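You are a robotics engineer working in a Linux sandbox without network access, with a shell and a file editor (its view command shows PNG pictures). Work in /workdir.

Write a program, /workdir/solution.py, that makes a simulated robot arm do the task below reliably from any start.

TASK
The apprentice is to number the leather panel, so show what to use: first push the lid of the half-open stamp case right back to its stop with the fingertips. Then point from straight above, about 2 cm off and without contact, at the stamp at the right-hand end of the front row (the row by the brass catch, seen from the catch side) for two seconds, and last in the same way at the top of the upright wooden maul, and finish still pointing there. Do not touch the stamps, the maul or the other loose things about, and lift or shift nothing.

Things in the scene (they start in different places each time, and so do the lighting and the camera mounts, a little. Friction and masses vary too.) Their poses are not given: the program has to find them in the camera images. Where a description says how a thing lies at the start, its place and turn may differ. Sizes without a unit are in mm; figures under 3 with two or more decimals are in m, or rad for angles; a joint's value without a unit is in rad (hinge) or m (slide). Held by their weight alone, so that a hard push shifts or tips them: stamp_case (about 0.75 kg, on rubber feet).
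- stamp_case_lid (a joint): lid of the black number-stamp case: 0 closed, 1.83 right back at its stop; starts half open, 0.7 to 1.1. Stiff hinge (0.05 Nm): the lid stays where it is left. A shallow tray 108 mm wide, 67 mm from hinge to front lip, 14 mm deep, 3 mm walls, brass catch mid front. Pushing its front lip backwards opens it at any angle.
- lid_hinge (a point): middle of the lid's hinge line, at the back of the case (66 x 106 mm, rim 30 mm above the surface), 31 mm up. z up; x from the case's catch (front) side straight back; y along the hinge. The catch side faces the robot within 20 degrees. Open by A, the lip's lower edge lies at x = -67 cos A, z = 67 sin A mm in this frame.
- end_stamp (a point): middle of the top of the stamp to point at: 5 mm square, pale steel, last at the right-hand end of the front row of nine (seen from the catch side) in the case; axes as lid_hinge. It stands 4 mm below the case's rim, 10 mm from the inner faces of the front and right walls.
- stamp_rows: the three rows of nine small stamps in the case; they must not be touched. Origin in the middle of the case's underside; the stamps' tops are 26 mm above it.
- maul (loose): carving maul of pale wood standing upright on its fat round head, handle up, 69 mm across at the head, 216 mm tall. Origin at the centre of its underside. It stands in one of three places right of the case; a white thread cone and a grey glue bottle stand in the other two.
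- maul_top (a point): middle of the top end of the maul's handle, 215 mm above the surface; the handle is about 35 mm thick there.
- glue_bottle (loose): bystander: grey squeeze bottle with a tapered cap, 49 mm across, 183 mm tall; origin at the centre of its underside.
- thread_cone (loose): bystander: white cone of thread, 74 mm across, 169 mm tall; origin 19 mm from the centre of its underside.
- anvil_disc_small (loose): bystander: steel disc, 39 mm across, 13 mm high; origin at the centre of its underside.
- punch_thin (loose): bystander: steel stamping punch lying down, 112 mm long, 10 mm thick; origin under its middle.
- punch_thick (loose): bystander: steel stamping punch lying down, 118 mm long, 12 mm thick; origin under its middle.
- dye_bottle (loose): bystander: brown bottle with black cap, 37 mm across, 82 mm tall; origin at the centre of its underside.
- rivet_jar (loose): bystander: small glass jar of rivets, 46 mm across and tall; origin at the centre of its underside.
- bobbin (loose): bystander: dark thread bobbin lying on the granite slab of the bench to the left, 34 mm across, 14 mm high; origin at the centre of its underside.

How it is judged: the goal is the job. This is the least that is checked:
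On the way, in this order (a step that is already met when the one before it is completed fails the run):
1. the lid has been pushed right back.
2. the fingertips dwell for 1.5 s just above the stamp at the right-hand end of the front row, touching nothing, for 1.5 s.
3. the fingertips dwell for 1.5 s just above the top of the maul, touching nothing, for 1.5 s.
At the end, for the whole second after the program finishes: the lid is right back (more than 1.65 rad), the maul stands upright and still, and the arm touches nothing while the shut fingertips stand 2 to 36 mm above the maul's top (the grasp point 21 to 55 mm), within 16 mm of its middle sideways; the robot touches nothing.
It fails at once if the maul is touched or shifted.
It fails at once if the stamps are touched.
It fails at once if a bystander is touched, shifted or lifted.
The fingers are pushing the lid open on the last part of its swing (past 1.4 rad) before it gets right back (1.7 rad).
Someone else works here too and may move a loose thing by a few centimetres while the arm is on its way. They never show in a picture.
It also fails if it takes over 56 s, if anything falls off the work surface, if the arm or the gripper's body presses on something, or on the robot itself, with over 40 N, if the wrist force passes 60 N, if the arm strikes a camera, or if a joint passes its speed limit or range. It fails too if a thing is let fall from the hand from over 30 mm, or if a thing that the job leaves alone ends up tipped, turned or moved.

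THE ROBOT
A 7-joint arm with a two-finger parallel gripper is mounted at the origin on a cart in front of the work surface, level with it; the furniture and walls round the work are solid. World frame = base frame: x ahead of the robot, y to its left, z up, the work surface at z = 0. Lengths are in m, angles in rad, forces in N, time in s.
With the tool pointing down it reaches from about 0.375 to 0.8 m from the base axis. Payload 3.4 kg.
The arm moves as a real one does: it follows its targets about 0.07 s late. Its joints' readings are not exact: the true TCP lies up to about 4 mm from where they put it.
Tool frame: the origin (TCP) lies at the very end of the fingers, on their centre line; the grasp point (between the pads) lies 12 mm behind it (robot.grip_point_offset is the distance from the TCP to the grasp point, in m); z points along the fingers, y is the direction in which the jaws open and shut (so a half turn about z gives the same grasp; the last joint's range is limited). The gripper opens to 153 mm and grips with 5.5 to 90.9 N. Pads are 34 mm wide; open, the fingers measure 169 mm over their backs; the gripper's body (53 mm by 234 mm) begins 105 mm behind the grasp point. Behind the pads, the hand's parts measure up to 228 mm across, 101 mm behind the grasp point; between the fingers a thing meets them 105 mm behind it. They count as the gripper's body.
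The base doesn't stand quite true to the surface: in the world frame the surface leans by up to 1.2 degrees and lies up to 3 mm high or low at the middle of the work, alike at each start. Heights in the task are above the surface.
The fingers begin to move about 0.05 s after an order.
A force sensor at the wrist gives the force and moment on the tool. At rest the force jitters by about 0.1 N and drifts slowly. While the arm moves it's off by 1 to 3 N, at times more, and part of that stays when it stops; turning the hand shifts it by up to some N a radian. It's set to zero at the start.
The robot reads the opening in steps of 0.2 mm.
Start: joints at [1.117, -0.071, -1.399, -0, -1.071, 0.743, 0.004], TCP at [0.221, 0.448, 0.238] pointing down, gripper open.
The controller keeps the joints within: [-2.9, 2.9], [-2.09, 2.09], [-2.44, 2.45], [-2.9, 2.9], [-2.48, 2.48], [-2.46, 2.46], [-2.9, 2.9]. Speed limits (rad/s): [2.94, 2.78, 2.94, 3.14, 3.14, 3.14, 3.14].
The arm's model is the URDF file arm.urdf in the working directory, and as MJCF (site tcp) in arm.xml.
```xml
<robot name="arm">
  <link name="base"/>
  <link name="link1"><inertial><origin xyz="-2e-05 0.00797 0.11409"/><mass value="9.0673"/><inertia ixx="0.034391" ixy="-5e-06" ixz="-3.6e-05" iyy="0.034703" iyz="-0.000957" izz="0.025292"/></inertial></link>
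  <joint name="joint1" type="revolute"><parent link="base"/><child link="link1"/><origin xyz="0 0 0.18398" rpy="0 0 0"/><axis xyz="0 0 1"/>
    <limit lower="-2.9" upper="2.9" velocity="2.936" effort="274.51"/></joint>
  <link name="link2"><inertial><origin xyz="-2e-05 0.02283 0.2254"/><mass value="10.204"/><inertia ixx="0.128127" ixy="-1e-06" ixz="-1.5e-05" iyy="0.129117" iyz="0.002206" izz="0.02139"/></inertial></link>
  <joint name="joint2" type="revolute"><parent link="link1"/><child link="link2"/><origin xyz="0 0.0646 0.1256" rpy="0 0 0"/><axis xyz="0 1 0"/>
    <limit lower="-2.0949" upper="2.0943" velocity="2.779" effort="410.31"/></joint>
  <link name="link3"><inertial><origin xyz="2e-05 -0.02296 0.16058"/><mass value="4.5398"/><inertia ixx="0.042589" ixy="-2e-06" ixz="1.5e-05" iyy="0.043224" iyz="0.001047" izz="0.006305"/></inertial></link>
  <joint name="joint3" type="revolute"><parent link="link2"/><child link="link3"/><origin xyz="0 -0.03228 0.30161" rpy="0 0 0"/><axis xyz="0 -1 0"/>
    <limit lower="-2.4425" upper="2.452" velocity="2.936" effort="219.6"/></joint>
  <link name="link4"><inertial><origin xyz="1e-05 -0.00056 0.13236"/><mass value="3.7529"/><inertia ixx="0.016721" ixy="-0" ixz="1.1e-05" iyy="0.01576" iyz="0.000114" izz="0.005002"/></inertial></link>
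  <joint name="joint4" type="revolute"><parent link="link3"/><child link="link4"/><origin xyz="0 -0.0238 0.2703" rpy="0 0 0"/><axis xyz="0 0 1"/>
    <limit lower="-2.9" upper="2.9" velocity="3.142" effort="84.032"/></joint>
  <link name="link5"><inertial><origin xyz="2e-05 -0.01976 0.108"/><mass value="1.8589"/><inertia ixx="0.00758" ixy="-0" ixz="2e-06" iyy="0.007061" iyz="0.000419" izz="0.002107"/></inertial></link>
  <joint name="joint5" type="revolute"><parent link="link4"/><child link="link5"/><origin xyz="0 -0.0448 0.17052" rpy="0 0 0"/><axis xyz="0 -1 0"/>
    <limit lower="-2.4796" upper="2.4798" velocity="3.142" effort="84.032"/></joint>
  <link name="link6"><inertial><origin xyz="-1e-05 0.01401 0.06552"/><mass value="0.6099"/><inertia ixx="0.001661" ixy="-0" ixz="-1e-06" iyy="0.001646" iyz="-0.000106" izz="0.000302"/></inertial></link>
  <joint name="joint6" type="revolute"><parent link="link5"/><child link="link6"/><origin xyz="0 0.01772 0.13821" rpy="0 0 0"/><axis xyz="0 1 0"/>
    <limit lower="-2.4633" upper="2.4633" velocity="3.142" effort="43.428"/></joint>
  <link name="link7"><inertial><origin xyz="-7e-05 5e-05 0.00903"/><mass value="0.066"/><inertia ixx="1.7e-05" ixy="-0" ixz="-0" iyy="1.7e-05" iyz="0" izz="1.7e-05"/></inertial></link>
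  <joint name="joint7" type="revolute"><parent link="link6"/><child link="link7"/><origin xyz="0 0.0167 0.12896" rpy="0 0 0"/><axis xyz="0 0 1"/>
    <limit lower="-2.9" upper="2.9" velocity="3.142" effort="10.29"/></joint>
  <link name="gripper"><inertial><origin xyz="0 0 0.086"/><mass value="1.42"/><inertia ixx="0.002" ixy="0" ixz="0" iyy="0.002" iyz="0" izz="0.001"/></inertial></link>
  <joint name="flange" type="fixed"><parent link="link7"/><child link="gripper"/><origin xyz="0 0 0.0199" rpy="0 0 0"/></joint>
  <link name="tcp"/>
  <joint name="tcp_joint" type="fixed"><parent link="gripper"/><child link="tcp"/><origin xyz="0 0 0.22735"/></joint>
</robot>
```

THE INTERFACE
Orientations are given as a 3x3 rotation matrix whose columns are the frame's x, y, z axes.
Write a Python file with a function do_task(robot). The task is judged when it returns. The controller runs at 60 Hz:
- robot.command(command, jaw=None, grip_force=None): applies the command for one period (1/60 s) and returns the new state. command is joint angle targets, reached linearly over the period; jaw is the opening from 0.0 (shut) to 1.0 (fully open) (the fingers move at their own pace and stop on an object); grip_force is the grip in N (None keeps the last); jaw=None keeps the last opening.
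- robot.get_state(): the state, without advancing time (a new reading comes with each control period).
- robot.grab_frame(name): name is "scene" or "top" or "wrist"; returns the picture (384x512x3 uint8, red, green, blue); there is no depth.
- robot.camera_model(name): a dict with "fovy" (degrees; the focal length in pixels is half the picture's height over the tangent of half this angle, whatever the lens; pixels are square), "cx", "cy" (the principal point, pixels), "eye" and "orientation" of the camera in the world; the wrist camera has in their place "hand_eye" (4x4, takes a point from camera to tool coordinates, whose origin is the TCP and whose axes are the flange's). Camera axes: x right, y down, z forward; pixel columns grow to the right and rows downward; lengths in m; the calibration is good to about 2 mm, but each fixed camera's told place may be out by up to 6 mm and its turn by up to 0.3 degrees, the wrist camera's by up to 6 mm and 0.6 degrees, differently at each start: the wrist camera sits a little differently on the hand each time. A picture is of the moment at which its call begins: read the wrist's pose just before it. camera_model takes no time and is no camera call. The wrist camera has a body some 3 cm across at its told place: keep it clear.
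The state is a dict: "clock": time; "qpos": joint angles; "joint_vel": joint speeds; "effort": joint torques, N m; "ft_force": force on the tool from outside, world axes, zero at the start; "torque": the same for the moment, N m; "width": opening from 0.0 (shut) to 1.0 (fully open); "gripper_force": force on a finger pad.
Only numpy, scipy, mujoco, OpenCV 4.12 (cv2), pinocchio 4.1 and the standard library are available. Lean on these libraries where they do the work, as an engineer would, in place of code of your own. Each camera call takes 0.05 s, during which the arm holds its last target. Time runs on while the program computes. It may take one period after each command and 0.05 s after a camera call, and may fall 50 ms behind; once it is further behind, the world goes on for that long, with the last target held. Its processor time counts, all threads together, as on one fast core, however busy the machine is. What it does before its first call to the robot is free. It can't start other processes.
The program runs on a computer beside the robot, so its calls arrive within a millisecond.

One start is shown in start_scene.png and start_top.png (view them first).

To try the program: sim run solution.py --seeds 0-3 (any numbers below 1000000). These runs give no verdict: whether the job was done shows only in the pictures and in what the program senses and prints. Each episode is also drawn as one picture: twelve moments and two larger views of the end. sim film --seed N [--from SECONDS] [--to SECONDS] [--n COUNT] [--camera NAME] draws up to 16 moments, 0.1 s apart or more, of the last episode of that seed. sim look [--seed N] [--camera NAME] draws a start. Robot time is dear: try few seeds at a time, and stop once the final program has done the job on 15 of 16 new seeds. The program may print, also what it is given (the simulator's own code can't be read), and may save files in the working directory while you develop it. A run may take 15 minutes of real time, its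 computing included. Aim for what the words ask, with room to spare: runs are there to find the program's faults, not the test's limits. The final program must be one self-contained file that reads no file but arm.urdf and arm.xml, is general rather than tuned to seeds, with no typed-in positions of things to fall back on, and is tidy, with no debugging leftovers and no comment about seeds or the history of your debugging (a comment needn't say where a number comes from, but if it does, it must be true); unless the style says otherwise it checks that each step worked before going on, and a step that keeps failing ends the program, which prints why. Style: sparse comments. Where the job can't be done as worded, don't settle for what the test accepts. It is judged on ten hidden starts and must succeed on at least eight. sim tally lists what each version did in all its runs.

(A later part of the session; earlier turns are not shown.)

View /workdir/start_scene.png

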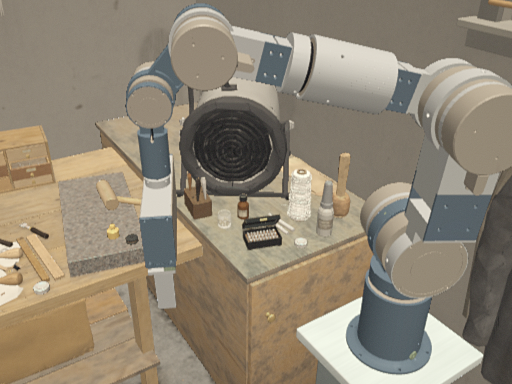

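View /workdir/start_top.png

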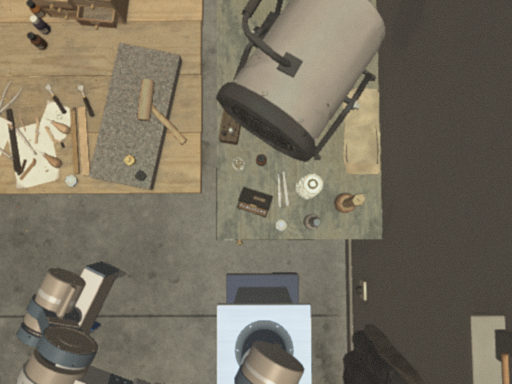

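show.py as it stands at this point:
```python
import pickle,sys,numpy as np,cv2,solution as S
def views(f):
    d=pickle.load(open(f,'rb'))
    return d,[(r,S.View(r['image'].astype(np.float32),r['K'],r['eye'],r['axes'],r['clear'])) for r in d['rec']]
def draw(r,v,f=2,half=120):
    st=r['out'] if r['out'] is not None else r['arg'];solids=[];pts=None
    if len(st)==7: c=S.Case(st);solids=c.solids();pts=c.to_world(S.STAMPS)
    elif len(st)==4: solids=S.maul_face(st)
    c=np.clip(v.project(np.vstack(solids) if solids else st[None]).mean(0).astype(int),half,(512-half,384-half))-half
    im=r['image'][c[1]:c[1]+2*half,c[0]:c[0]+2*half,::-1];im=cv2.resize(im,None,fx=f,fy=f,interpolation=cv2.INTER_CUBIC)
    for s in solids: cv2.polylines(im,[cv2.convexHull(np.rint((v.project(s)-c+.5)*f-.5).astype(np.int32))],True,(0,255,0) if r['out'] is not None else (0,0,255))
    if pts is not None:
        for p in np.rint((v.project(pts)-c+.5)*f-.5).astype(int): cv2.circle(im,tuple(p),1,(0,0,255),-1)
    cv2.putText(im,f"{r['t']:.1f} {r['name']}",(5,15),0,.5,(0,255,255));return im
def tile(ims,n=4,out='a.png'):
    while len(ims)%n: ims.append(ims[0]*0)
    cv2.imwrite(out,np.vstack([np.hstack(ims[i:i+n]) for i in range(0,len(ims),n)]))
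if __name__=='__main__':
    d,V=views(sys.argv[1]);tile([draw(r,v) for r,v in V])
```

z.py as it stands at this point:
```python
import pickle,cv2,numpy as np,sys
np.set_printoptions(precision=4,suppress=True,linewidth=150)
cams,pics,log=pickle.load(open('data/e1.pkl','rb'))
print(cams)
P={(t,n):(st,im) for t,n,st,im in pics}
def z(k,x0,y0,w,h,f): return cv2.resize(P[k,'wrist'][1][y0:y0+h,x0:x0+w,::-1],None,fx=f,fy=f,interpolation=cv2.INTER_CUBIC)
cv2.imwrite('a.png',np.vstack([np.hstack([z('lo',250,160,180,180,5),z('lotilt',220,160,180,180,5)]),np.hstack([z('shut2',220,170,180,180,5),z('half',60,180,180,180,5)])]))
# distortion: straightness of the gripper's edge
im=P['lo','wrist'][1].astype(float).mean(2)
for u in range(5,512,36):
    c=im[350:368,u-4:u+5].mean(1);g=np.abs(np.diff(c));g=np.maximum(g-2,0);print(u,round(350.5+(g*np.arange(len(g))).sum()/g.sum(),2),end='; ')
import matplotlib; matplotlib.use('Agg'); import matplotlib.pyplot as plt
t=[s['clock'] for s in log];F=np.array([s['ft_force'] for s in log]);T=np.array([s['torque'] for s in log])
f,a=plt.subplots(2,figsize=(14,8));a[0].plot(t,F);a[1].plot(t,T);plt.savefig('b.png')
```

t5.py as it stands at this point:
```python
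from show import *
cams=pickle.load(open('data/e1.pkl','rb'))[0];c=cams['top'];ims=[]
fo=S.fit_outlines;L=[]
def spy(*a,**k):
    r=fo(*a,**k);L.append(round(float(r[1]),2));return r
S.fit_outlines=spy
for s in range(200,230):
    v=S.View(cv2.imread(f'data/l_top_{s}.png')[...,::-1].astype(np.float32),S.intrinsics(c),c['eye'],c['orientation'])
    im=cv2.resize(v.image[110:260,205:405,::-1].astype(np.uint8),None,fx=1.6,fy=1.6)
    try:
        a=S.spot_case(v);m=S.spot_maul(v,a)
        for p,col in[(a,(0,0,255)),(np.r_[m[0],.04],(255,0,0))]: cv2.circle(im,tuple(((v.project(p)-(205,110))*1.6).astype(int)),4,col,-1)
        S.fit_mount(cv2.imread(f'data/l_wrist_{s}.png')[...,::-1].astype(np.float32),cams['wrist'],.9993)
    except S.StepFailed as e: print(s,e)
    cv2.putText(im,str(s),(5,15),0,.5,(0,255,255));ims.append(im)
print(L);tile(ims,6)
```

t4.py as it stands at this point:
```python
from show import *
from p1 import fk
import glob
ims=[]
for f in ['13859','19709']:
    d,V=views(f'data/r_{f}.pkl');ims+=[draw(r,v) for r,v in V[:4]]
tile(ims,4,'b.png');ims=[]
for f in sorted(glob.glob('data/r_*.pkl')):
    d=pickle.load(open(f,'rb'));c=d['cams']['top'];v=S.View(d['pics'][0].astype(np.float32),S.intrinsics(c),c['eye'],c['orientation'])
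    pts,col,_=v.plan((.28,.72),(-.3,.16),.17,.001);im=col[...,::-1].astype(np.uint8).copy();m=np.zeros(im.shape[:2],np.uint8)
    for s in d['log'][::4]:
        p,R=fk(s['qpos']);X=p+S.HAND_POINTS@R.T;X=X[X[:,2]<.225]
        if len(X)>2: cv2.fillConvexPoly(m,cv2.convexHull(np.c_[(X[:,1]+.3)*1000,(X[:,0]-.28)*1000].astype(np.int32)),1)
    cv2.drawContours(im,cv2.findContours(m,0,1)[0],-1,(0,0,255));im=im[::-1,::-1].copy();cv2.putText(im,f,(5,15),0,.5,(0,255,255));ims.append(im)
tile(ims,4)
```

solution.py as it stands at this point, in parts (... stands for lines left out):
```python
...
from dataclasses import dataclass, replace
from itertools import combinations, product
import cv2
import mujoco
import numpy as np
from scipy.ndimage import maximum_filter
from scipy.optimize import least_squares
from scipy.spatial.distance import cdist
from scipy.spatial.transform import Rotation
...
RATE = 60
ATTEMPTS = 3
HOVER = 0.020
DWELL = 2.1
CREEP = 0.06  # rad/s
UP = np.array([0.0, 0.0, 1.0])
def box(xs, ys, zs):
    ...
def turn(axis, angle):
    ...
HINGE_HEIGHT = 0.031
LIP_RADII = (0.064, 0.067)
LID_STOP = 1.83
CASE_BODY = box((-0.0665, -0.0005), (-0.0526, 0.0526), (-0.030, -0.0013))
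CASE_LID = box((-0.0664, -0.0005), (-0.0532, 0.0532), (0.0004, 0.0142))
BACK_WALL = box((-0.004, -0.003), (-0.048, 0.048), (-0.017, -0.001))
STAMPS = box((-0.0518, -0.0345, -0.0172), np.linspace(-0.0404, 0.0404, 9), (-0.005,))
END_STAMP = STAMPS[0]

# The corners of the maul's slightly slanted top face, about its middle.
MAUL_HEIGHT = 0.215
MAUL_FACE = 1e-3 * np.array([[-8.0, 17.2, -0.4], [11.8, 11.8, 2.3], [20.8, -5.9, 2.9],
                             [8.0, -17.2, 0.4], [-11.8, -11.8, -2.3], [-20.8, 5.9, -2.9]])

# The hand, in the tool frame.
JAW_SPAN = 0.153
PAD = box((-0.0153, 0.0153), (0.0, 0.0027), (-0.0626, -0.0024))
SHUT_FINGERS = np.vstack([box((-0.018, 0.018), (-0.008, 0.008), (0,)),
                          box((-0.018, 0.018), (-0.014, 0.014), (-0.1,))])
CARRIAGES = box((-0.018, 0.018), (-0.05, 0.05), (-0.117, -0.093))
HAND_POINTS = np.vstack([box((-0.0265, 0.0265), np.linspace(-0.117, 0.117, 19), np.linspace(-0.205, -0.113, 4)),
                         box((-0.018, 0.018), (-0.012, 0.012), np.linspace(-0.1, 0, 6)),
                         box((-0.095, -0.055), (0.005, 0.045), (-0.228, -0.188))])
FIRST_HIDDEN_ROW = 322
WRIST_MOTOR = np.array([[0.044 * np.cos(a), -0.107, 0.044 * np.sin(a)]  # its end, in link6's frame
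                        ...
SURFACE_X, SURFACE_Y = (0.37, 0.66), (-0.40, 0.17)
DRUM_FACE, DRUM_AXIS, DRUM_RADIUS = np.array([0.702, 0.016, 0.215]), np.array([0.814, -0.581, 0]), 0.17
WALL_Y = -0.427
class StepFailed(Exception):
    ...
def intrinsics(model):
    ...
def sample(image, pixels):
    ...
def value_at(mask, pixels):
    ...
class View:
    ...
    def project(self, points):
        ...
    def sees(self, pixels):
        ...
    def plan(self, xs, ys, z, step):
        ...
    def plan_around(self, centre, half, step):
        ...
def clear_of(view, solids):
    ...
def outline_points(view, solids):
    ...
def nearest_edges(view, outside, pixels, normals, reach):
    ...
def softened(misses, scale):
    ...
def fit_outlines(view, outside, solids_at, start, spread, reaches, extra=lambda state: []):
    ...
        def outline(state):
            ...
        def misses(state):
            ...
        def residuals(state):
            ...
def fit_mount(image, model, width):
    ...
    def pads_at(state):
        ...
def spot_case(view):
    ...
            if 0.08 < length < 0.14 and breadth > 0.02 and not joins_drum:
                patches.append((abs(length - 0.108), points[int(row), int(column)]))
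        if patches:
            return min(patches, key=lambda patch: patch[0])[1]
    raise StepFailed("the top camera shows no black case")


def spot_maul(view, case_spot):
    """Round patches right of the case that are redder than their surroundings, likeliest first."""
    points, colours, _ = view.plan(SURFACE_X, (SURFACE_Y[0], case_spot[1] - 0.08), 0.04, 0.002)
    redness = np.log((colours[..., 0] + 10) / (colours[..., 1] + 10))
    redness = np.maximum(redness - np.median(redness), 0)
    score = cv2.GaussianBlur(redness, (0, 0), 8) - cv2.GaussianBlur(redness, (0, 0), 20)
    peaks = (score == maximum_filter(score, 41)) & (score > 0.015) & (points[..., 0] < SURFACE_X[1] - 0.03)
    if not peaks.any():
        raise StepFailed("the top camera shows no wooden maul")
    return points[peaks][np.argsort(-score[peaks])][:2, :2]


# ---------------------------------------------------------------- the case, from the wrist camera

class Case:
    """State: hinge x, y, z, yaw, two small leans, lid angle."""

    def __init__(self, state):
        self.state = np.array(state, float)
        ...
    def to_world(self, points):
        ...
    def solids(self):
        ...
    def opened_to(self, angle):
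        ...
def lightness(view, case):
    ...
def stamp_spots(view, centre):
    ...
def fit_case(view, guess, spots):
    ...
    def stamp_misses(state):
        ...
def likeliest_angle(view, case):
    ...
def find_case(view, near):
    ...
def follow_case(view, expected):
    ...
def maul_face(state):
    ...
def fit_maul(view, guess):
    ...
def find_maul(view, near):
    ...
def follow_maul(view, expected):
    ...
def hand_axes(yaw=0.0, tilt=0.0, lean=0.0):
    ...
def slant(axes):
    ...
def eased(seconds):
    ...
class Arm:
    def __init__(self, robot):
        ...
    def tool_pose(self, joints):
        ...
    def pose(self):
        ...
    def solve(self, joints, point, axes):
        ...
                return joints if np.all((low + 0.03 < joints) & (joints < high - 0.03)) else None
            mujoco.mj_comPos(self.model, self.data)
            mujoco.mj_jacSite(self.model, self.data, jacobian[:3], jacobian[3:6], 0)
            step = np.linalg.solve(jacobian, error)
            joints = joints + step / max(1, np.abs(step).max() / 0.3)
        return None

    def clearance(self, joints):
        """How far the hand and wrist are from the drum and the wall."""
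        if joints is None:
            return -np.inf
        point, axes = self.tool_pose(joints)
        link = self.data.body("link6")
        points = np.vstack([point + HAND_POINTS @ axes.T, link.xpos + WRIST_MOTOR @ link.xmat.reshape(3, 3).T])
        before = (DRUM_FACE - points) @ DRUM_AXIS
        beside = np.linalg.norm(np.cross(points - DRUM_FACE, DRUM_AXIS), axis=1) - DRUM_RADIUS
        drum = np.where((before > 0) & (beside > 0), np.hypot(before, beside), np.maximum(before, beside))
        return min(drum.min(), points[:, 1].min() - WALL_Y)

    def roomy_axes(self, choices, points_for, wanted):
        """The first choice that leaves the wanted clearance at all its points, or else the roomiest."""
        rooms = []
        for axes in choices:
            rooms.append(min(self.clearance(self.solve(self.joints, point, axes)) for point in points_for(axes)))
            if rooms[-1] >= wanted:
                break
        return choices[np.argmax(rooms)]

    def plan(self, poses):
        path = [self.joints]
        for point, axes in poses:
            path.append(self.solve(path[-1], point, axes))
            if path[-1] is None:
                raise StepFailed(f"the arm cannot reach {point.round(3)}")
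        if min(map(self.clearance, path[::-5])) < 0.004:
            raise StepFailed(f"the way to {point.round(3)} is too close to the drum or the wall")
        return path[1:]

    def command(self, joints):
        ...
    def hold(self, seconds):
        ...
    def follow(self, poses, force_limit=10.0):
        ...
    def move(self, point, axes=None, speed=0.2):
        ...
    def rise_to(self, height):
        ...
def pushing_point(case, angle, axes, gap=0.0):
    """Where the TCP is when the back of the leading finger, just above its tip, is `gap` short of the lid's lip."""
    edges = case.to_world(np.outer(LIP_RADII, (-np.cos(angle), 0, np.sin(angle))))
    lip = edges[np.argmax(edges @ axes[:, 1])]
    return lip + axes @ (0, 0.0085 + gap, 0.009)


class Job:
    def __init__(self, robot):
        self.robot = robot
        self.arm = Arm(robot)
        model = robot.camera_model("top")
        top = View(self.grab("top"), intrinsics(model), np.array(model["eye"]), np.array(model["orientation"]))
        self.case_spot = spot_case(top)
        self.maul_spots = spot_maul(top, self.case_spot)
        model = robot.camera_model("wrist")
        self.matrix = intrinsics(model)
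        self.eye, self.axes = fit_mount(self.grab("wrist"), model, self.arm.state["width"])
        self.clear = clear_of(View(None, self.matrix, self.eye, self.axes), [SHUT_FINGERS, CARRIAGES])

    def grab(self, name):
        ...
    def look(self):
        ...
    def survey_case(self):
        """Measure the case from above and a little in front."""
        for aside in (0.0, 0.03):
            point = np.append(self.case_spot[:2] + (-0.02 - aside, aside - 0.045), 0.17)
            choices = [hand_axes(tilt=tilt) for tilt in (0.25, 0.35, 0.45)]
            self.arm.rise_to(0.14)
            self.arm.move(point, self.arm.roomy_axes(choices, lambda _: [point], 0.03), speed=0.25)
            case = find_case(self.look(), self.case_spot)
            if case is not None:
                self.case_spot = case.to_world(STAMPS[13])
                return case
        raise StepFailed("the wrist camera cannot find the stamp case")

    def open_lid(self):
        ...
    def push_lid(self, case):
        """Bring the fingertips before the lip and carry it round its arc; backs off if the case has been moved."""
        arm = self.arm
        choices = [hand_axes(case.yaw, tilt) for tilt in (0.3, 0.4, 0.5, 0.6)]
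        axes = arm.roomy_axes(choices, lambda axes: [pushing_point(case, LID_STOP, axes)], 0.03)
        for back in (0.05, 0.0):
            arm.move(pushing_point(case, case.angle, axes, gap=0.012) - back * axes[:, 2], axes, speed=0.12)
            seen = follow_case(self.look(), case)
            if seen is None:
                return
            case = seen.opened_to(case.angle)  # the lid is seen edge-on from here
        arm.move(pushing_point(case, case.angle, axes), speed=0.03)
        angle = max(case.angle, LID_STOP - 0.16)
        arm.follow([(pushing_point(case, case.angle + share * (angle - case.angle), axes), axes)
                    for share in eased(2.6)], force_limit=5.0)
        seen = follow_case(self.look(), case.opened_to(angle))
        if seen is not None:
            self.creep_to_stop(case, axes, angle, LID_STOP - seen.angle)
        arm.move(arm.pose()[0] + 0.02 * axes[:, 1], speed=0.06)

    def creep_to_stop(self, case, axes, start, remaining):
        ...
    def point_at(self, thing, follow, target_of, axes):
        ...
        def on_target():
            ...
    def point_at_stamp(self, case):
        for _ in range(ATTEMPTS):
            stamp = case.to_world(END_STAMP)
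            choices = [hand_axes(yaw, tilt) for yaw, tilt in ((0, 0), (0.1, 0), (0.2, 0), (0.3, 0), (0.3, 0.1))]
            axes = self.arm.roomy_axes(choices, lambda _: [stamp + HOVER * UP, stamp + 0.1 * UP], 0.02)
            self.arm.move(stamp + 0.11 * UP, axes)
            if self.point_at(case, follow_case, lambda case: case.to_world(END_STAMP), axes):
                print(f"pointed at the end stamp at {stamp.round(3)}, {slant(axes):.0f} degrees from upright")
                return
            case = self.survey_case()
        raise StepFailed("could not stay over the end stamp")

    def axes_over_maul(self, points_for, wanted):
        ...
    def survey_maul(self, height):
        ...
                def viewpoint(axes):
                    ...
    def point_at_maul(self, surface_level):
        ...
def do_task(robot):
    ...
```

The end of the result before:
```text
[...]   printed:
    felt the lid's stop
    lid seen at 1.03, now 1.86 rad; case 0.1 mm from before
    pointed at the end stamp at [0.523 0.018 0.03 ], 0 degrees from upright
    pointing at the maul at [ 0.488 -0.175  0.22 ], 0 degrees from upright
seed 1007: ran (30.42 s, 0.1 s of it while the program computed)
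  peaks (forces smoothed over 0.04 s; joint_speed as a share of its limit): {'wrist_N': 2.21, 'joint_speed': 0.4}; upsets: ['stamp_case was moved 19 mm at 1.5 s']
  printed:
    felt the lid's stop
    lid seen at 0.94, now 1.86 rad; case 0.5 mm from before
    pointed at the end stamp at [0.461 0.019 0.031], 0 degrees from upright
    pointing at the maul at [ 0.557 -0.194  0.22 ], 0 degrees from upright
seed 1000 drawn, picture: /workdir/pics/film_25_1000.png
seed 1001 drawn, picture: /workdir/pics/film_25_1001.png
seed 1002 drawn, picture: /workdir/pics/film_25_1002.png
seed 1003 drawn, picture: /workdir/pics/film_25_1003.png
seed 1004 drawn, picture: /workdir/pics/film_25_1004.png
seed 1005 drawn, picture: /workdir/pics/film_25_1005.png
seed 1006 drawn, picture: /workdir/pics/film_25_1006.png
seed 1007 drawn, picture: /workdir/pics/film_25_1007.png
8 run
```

```bash
cd /workdir; sim film --seed 1005 --from 15.5 --to 23 --n 8 --camera top; sim film --seed 1005 --from 15.5 --to 23 --n 8 --camera scene; sim look --seed 1005 --camera top
```

View /workdir/pics/film_25_1005.png

```text
picture: /workdir/pics/part_0_1005.png
picture: /workdir/pics/part_1_1005.png
picture: /workdir/pics/look_78.png
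```

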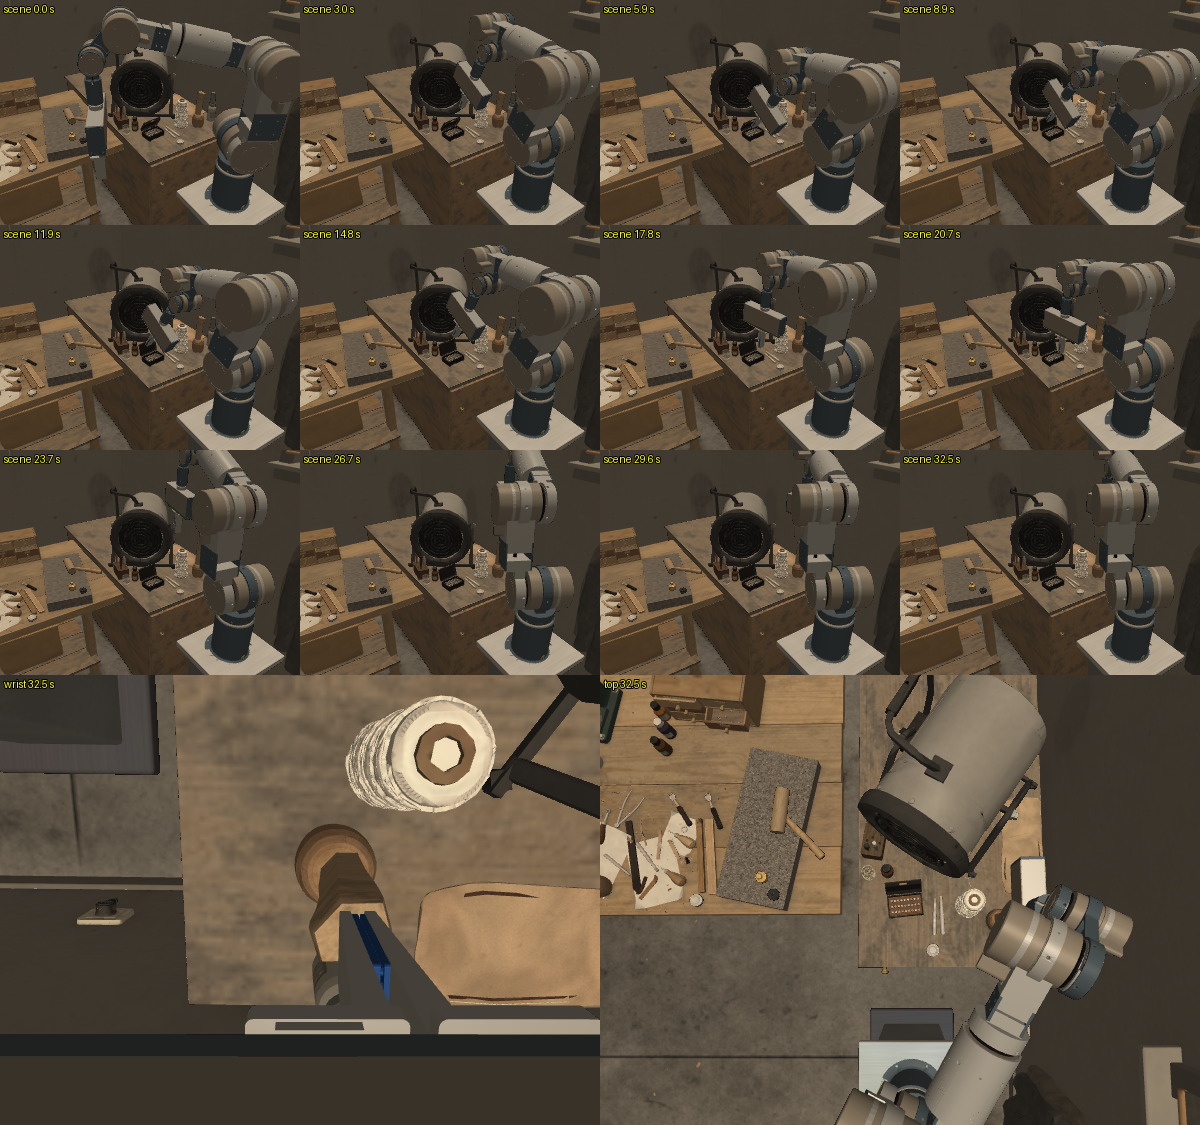

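View /workdir/pics/part_0_1005.png

```bash
cd /workdir; sim run solution.py --seeds 1008-1015
```

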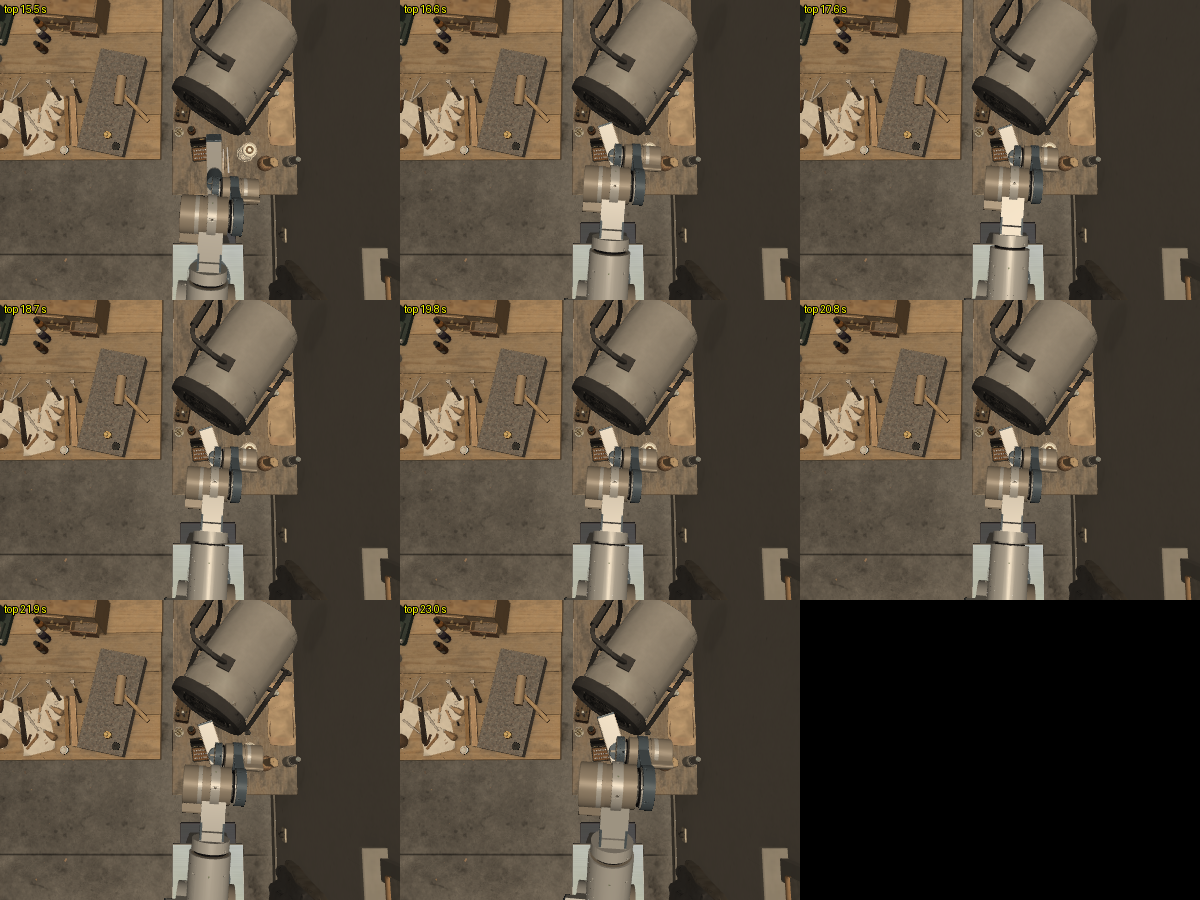

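```text
seed 1008: ran (29.98 s, 0.1 s of it while the program computed)
  peaks (forces smoothed over 0.04 s; joint_speed as a share of its limit): {'wrist_N': 2.09, 'joint_speed': 0.37}; upsets: ['stamp_case was moved 19 mm at 1.5 s']
  printed:
    felt the lid's stop
    lid seen at 1.11, now 1.86 rad; case 0.5 mm from before
    pointed at the end stamp at [0.531 0.018 0.03 ], 0 degrees from upright
    pointing at the maul at [ 0.43  -0.135  0.22 ], 0 degrees from upright
seed 1009: ran (30.9 s, 0.1 s of it while the program computed)
  peaks (forces smoothed over 0.04 s; joint_speed as a share of its limit): {'wrist_N': 2.37, 'joint_speed': 0.4}; upsets: ['stamp_case was moved 32 mm at 1.6 s']
  printed:
    felt the lid's stop
    lid seen at 1.03, now 1.86 rad; case 0.6 mm from before
    pointed at the end stamp at [ 0.435 -0.023  0.031], 0 degrees from upright
    pointing at the maul at [ 0.45  -0.263  0.22 ], 0 degrees from upright
seed 1010: ran (29.74 s, 0.11 s of it while the program computed)
  peaks (forces smoothed over 0.04 s; joint_speed as a share of its limit): {'wrist_N': 2.15, 'joint_speed': 0.36}
  printed:
    felt the lid's stop
    lid seen at 1.05, now 1.86 rad; case 0.4 mm from before
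    pointed at the end stamp at [0.538 0.046 0.029], 0 degrees from upright
    pointing at the maul at [ 0.445 -0.088  0.219], 0 degrees from upright
seed 1011: ran (29.87 s, 0.11 s of it while the program computed)
  peaks (forces smoothed over 0.04 s; joint_speed as a share of its limit): {'wrist_N': 2.47, 'joint_speed': 0.39}; upsets: ['stamp_case was moved 32 mm at 1.6 s']
  printed:
    felt the lid's stop
    lid seen at 0.74, now 1.86 rad; case 0.5 mm from before
    pointed at the end stamp at [0.414 0.02  0.031], 0 degrees from upright
    pointing at the maul at [ 0.478 -0.082  0.22 ], 0 degrees from upright
seed 1012: ran (30.24 s, 0.09 s of it while the program computed)
  peaks (forces smoothed over 0.04 s; joint_speed as a share of its limit): {'wrist_N': 2.43, 'joint_speed': 0.38}
  printed:
    felt the lid's stop
    lid seen at 0.90, now 1.86 rad; case 0.3 mm from before
    pointed at the end stamp at [0.448 0.04  0.03 ], 0 degrees from upright
    pointing at the maul at [ 0.572 -0.13   0.22 ], 10 degrees from upright
seed 1013: ran (29.77 s, 0.11 s of it while the program computed)
  peaks (forces smoothed over 0.04 s; joint_speed as a share of its limit): {'wrist_N': 2.2, 'joint_speed': 0.41}; upsets: ['stamp_case was moved 30 mm at 1.7 s']
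  printed:
    felt the lid's stop
    lid seen at 0.99, now 1.86 rad; case 0.3 mm from before
    pointed at the end stamp at [ 0.478 -0.008  0.03 ], 0 degrees from upright
    pointing at the maul at [ 0.49  -0.125  0.22 ], 0 degrees from upright
seed 1014: ran (30.26 s, 0.14 s of it while the program computed)
  peaks (forces smoothed over 0.04 s; joint_speed as a share of its limit): {'wrist_N': 2.27, 'joint_speed': 0.36}
  printed:
    felt the lid's stop
    lid seen at 0.91, now 1.86 rad; case 0.4 mm from before
    pointed at the end stamp at [0.543 0.035 0.03 ], 0 degrees from upright
    pointing at the maul at [ 0.585 -0.199  0.219], 0 degrees from upright
seed 1015: ran (30.1 s, 0.15 s of it while the program computed)
  peaks (forces smoothed over 0.04 s; joint_speed as a share of its limit): {'wrist_N': 3.33, 'joint_speed': 0.39}; upsets: ['stamp_case was moved 29 mm at 1.5 s']
  printed:
    felt the lid's stop
    lid seen at 0.72, now 1.86 rad; case 0.5 mm from before
    pointed at the end stamp at [0.425 0.064 0.031], 0 degrees from upright
    pointing at the maul at [ 0.513 -0.119  0.22 ], 0 degrees from upright
seed 1008 drawn, picture: /workdir/pics/film_33_1008.png
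seed 1009 drawn, picture: /workdir/pics/film_33_1009.png
seed 1010 drawn, picture: /workdir/pics/film_33_1010.png
seed 1011 drawn, picture: /workdir/pics/film_33_1011.png
seed 1012 drawn, picture: /workdir/pics/film_33_1012.png
seed 1013 drawn, picture: /workdir/pics/film_33_1013.png
seed 1014 drawn, picture: /workdir/pics/film_33_1014.png
seed 1015 drawn, picture: /workdir/pics/film_33_1015.png
8 run
```

```bash
cd /workdir; cp solution.py v1.py; python3 - <<'E'
s=open('solution.py').read()
def rep(a,b):
    global s
    assert a in s,a
    s=s.replace(a,b)
rep('''# The hand, in the tool frame.''','''# An upright cylinder that holds any of the three tall things.
TALL_RADIUS, TALL_HEIGHT = 0.037, 0.225

# The hand, in the tool frame.''')
a=s.index('def spot_maul');b=s.index('# ---------------------------------------------------------------- the case, from')
s=s[:a]+'''def spot_tall_things(view, case_spot):
    """Right of the case: reddish patches that may be the maul, likeliest first, then the cone and the bottle."""
    def plan(z):
        return view.plan(SURFACE_X, (SURFACE_Y[0], case_spot[1] - 0.07), z, 0.002)[:2]

    def patches(points, feature, size):
        feature = np.maximum(feature - np.median(feature), 0)
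        score = cv2.GaussianBlur(feature, (0, 0), size) - cv2.GaussianBlur(feature, (0, 0), 2.5 * size)
        peaks = (score == maximum_filter(score, 41)) & (score > 0.01) & (points[..., 0] < SURFACE_X[1] - 0.03)
        return list(points[peaks][np.argsort(-score[peaks]), :2])

    points, colours = plan(0.04)
    mauls = patches(points, np.log((colours[..., 0] + 10) / (colours[..., 1] + 10)), 8)[:2]
    if not mauls:
        raise StepFailed("the top camera shows no wooden maul")
    points, colours = plan(0.12)
    blue = np.log(colours[..., 2] + 10)
    cone = patches(points, blue, 12)[:1]
    level = np.median(blue)
    shade = np.where(blue > level + 0.15, 0, np.abs(blue - cv2.GaussianBlur(blue, (0, 0), 4)))
    bottle = [spot for spot in patches(points, shade, 7) if cdist([spot], mauls[:1] + cone).min() > 0.065
              and (DRUM_FACE[:2] - spot) @ DRUM_AXIS[:2] > 0][:1]
    return mauls, cone + bottle


'''+s[b:]
rep('''    def clearance(self, joints):
        """How far the hand and wrist are from the drum and the wall."""''','''    def clearance(self, joints, tall_things=()):
        """How far the hand and wrist are from the drum, the wall and any tall things given."""''')
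rep('''        return min(drum.min(), points[:, 1].min() - WALL_Y)
''','''        tall = [np.maximum(np.linalg.norm(points[:, :2] - spot, axis=1) - TALL_RADIUS, points[:, 2] - TALL_HEIGHT).min()
                for spot in tall_things]
        return min(drum.min(), points[:, 1].min() - WALL_Y, *tall)
''')
a=s.index('    def roomy_axes');b=s.index('    def plan(self, poses)')
s=s[:a]+'''    def roomy_axes(self, choices, points_for, wanted, tall_things=()):
        """The first choice with the wanted clearance at all its points, or else the first that is nearly the best."""
        rooms = []
        for axes in choices:
            rooms.append(min(self.clearance(self.solve(self.joints, point, axes), tall_things)
                             for point in points_for(axes)))
            if rooms[-1] >= wanted:
                break
        return choices[np.argmax(np.array(rooms) >= max(rooms) - 0.004)]

'''+s[b:]
rep('''        self.maul_spots = spot_maul(top, self.case_spot)
''','''        self.maul_spots, bystanders = spot_tall_things(top, self.case_spot)
        self.tall_things = self.maul_spots[:1] + bystanders
''')
rep('aside - 0.045), 0.17)','aside - 0.045), 0.185)')
rep('''    return lip + axes @ (0, 0.0085 + gap, 0.009)''','''    corner_lead = 0.017 * abs(axes[:, 1] @ case.axes[:, 1])
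    return lip + axes @ (0, 0.0085 + corner_lead + gap, 0.009)''')
rep('''        choices = [hand_axes(case.yaw, tilt) for tilt in (0.3, 0.4, 0.5, 0.6)]
        axes = arm.roomy_axes(choices, lambda axes: [pushing_point(case, LID_STOP, axes)], 0.03)
''','''        choices = [hand_axes(case.yaw + skew, tilt) for skew in (0, -0.15, -0.3) for tilt in (0.3, 0.4, 0.5, 0.6)]
        angles = np.linspace(case.angle - 0.2, LID_STOP, 4)
        axes = arm.roomy_axes(choices, lambda axes: [pushing_point(case, angle, axes) for angle in angles],
                              0.03, self.tall_things)
''')
rep('''            choices = [hand_axes(yaw, tilt) for yaw, tilt in ((0, 0), (0.1, 0), (0.2, 0), (0.3, 0), (0.3, 0.1))]
            axes = self.arm.roomy_axes(choices, lambda _: [stamp + HOVER * UP, stamp + 0.1 * UP], 0.02)
''','''            choices = [hand_axes(yaw, tilt, lean) for tilt, lean in ((0, 0), (0.1, 0), (0, 0.1), (0.1, 0.1), (0.2, 0.1))
                       for yaw in (0, 0.1, -0.1, 0.2, -0.2, 0.3, 0.4, 0.5)]
            axes = self.arm.roomy_axes(choices, lambda _: [stamp + HOVER * UP, stamp + 0.1 * UP],
                                       0.02, self.tall_things)
''')
open('solution.py','w').write(s)
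E
cat > t6.py <<'E'
from show import *
import glob
cams=pickle.load(open('data/e1.pkl','rb'))[0];ims=[]
src=[(cams['top'],cv2.imread(f'data/l_top_{s}.png')[...,::-1],str(s)) for s in range(200,230)]
for f in sorted(glob.glob('data/r_*.pkl'))[:12]:
    d=pickle.load(open(f,'rb'));src.append((d['cams']['top'],d['pics'][0],f[7:12]))
for c,I,n in src:
    v=S.View(I.astype(np.float32),S.intrinsics(c),c['eye'],c['orientation'])
    im=cv2.resize(v.image[120:255,215:405,::-1].astype(np.uint8),None,fx=1.6,fy=1.6)
    m,b=S.spot_tall_things(v,S.spot_case(v))
    for p,col in zip(m[:1]+b,[(255,0,0),(0,0,255),(0,255,0)]): cv2.circle(im,tuple(((v.project(np.r_[p,.17])-(215,120))*1.6).astype(int)),19,col,1)
    cv2.putText(im,n,(5,15),0,.5,(0,255,255));ims.append(im)
tile(ims,6)
class R:
    def get_state(s): return dict(qpos=np.array([-.1,0,-1.3,0,-1.1,.743,-1.6]))
a=S.Arm(R())
for l in(0,.05,.1,.175): print(l,[round(a.clearance(a.solve(a.joints,np.array([.572,-.13,.24]),S.hand_axes(y,lean=l))),4) for y in(0,-.4,-.8,-1.2)])
E
python3 t6.py
```

View /workdir/a.png

```text
0 [np.float64(0.0033), np.float64(0.0145), np.float64(0.0121), np.float64(0.0176)]
0.05 [np.float64(-0.0006), np.float64(0.0145), np.float64(0.0121), np.float64(0.0176)]
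0.1 [np.float64(-0.0047), np.float64(0.0144), np.float64(0.0121), np.float64(0.0176)]
0.175 [np.float64(-0.011), np.float64(0.0143), np.float64(0.0121), np.float64(0.0177)]
```

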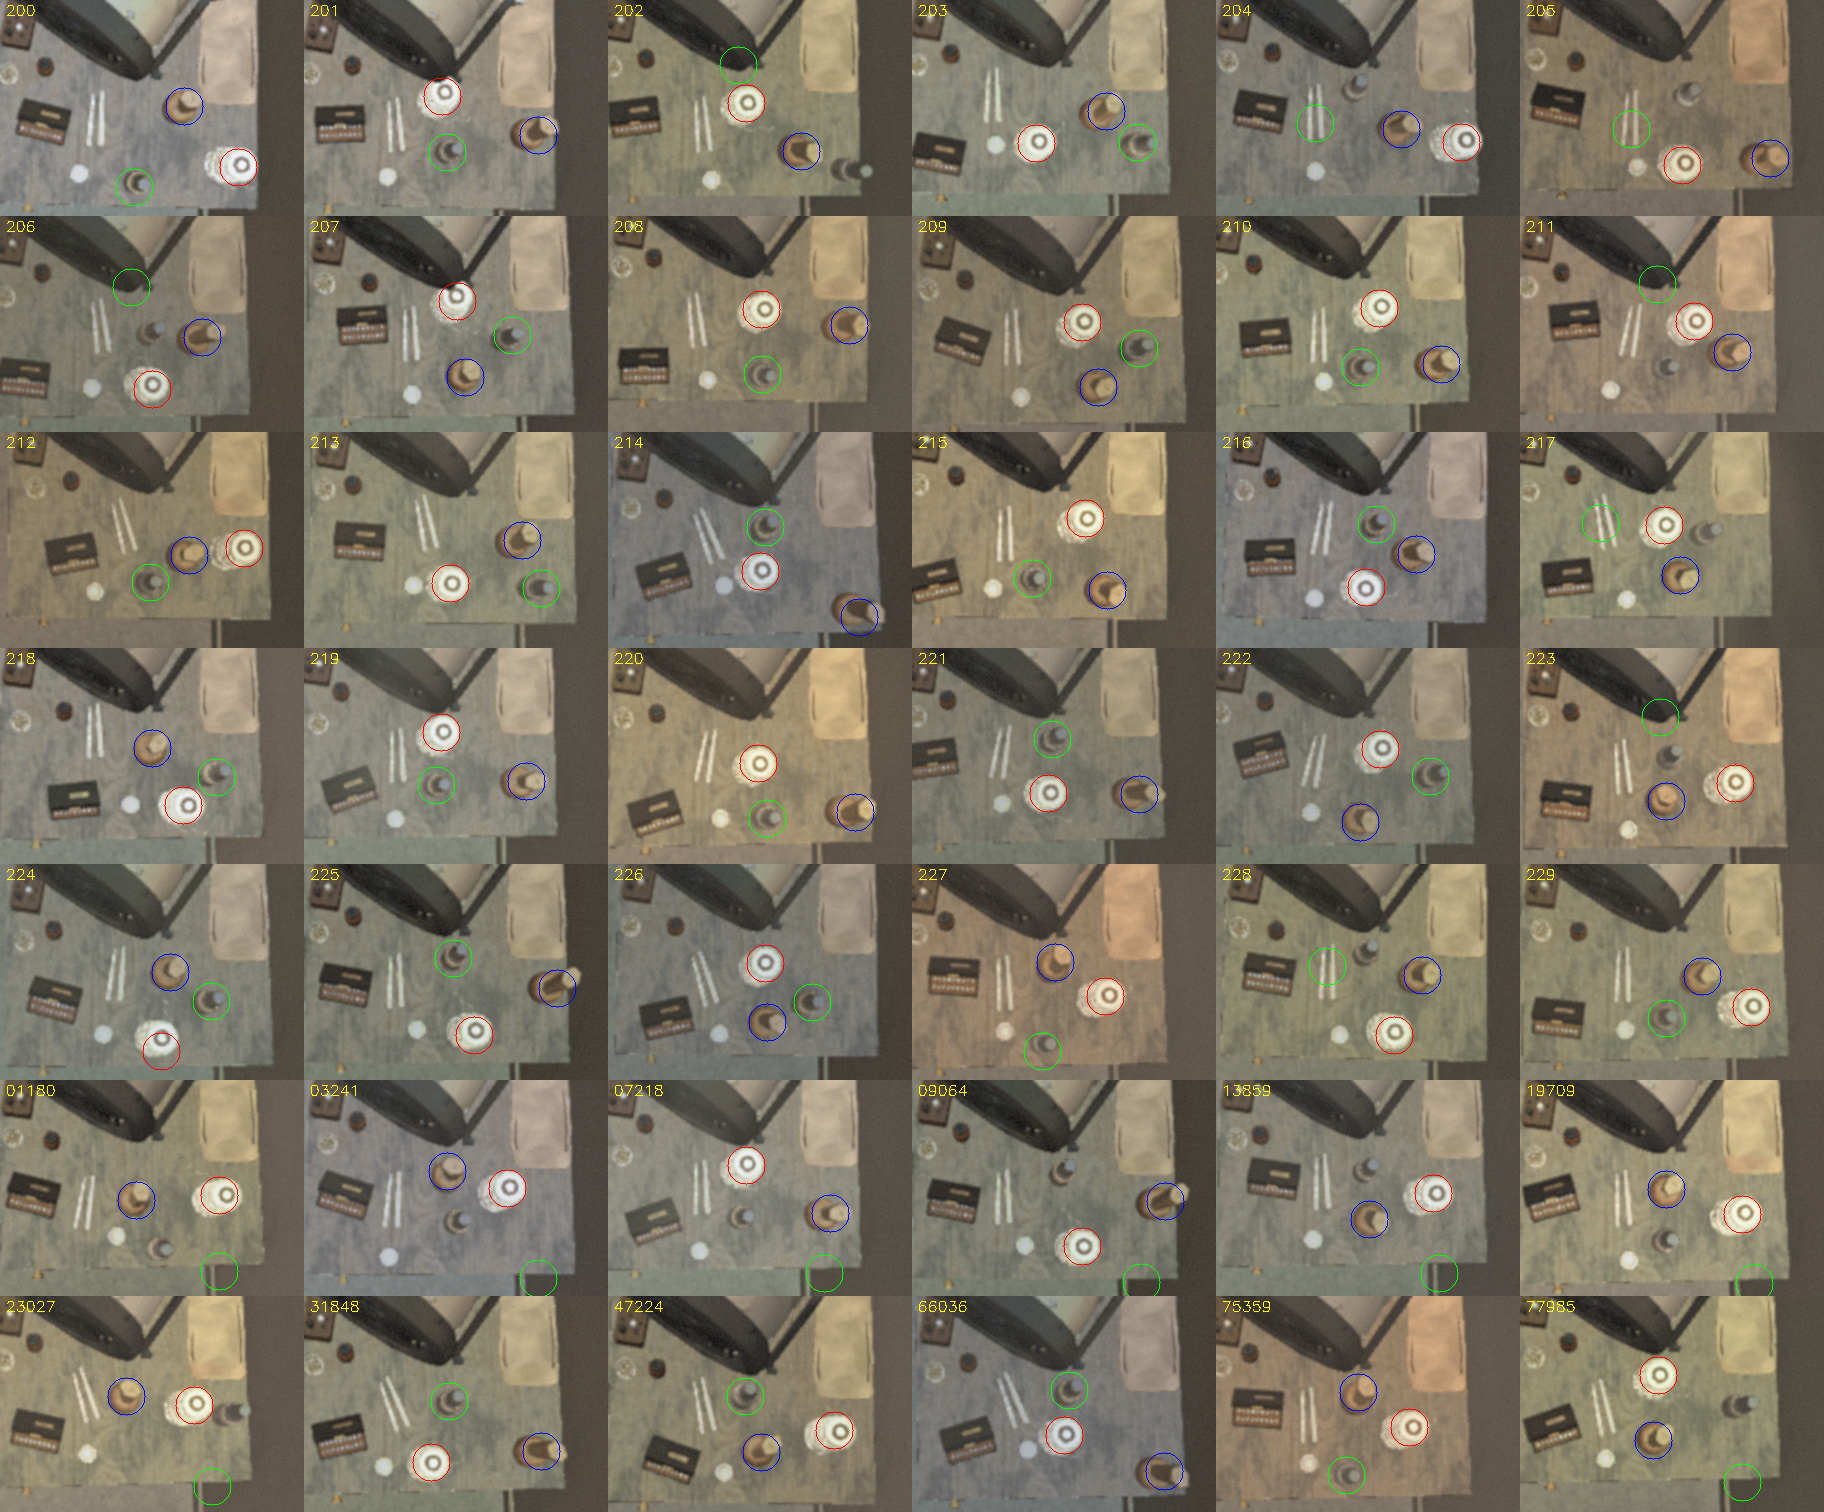

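```bash
cd /workdir; python3 - <<'E'
s=open('solution.py').read()
a=s.index('    blue = np.log(colours');b=s.index('    return mauls, cone')
s=s[:a]+'''    cone = patches(points, np.log(colours[..., 2] + 10), 12)[:1]
    red = cv2.GaussianBlur(colours[..., 0], (0, 0), 1)
    shade = np.maximum(0.85 - red / np.median(red), 0)
    regions = cv2.connectedComponents((shade > 0.03).astype(np.uint8))[1]
    shade[np.isin(regions, np.r_[regions[-1], regions[:, -1], regions[:, 0]])] = 0  # the drum, the case, the wall
    bottle = [spot for spot in patches(points, 3 * shade, 7) if cdist([spot], mauls[:1] + cone).min() > 0.065][:1]
'''+s[b:]
s=s.replace('''        return view.plan(SURFACE_X, (SURFACE_Y[0], case_spot[1] - 0.07), z, 0.002)[:2]''','''        return view.plan(SURFACE_X, (SURFACE_Y[0], case_spot[1] - 0.07), z, 0.002)[:2]''').replace('max(rooms) - 0.004','max(rooms) - 0.002')
open('solution.py','w').write(s)
E
python3 t6.py >/dev/null
```

View /workdir/a.png

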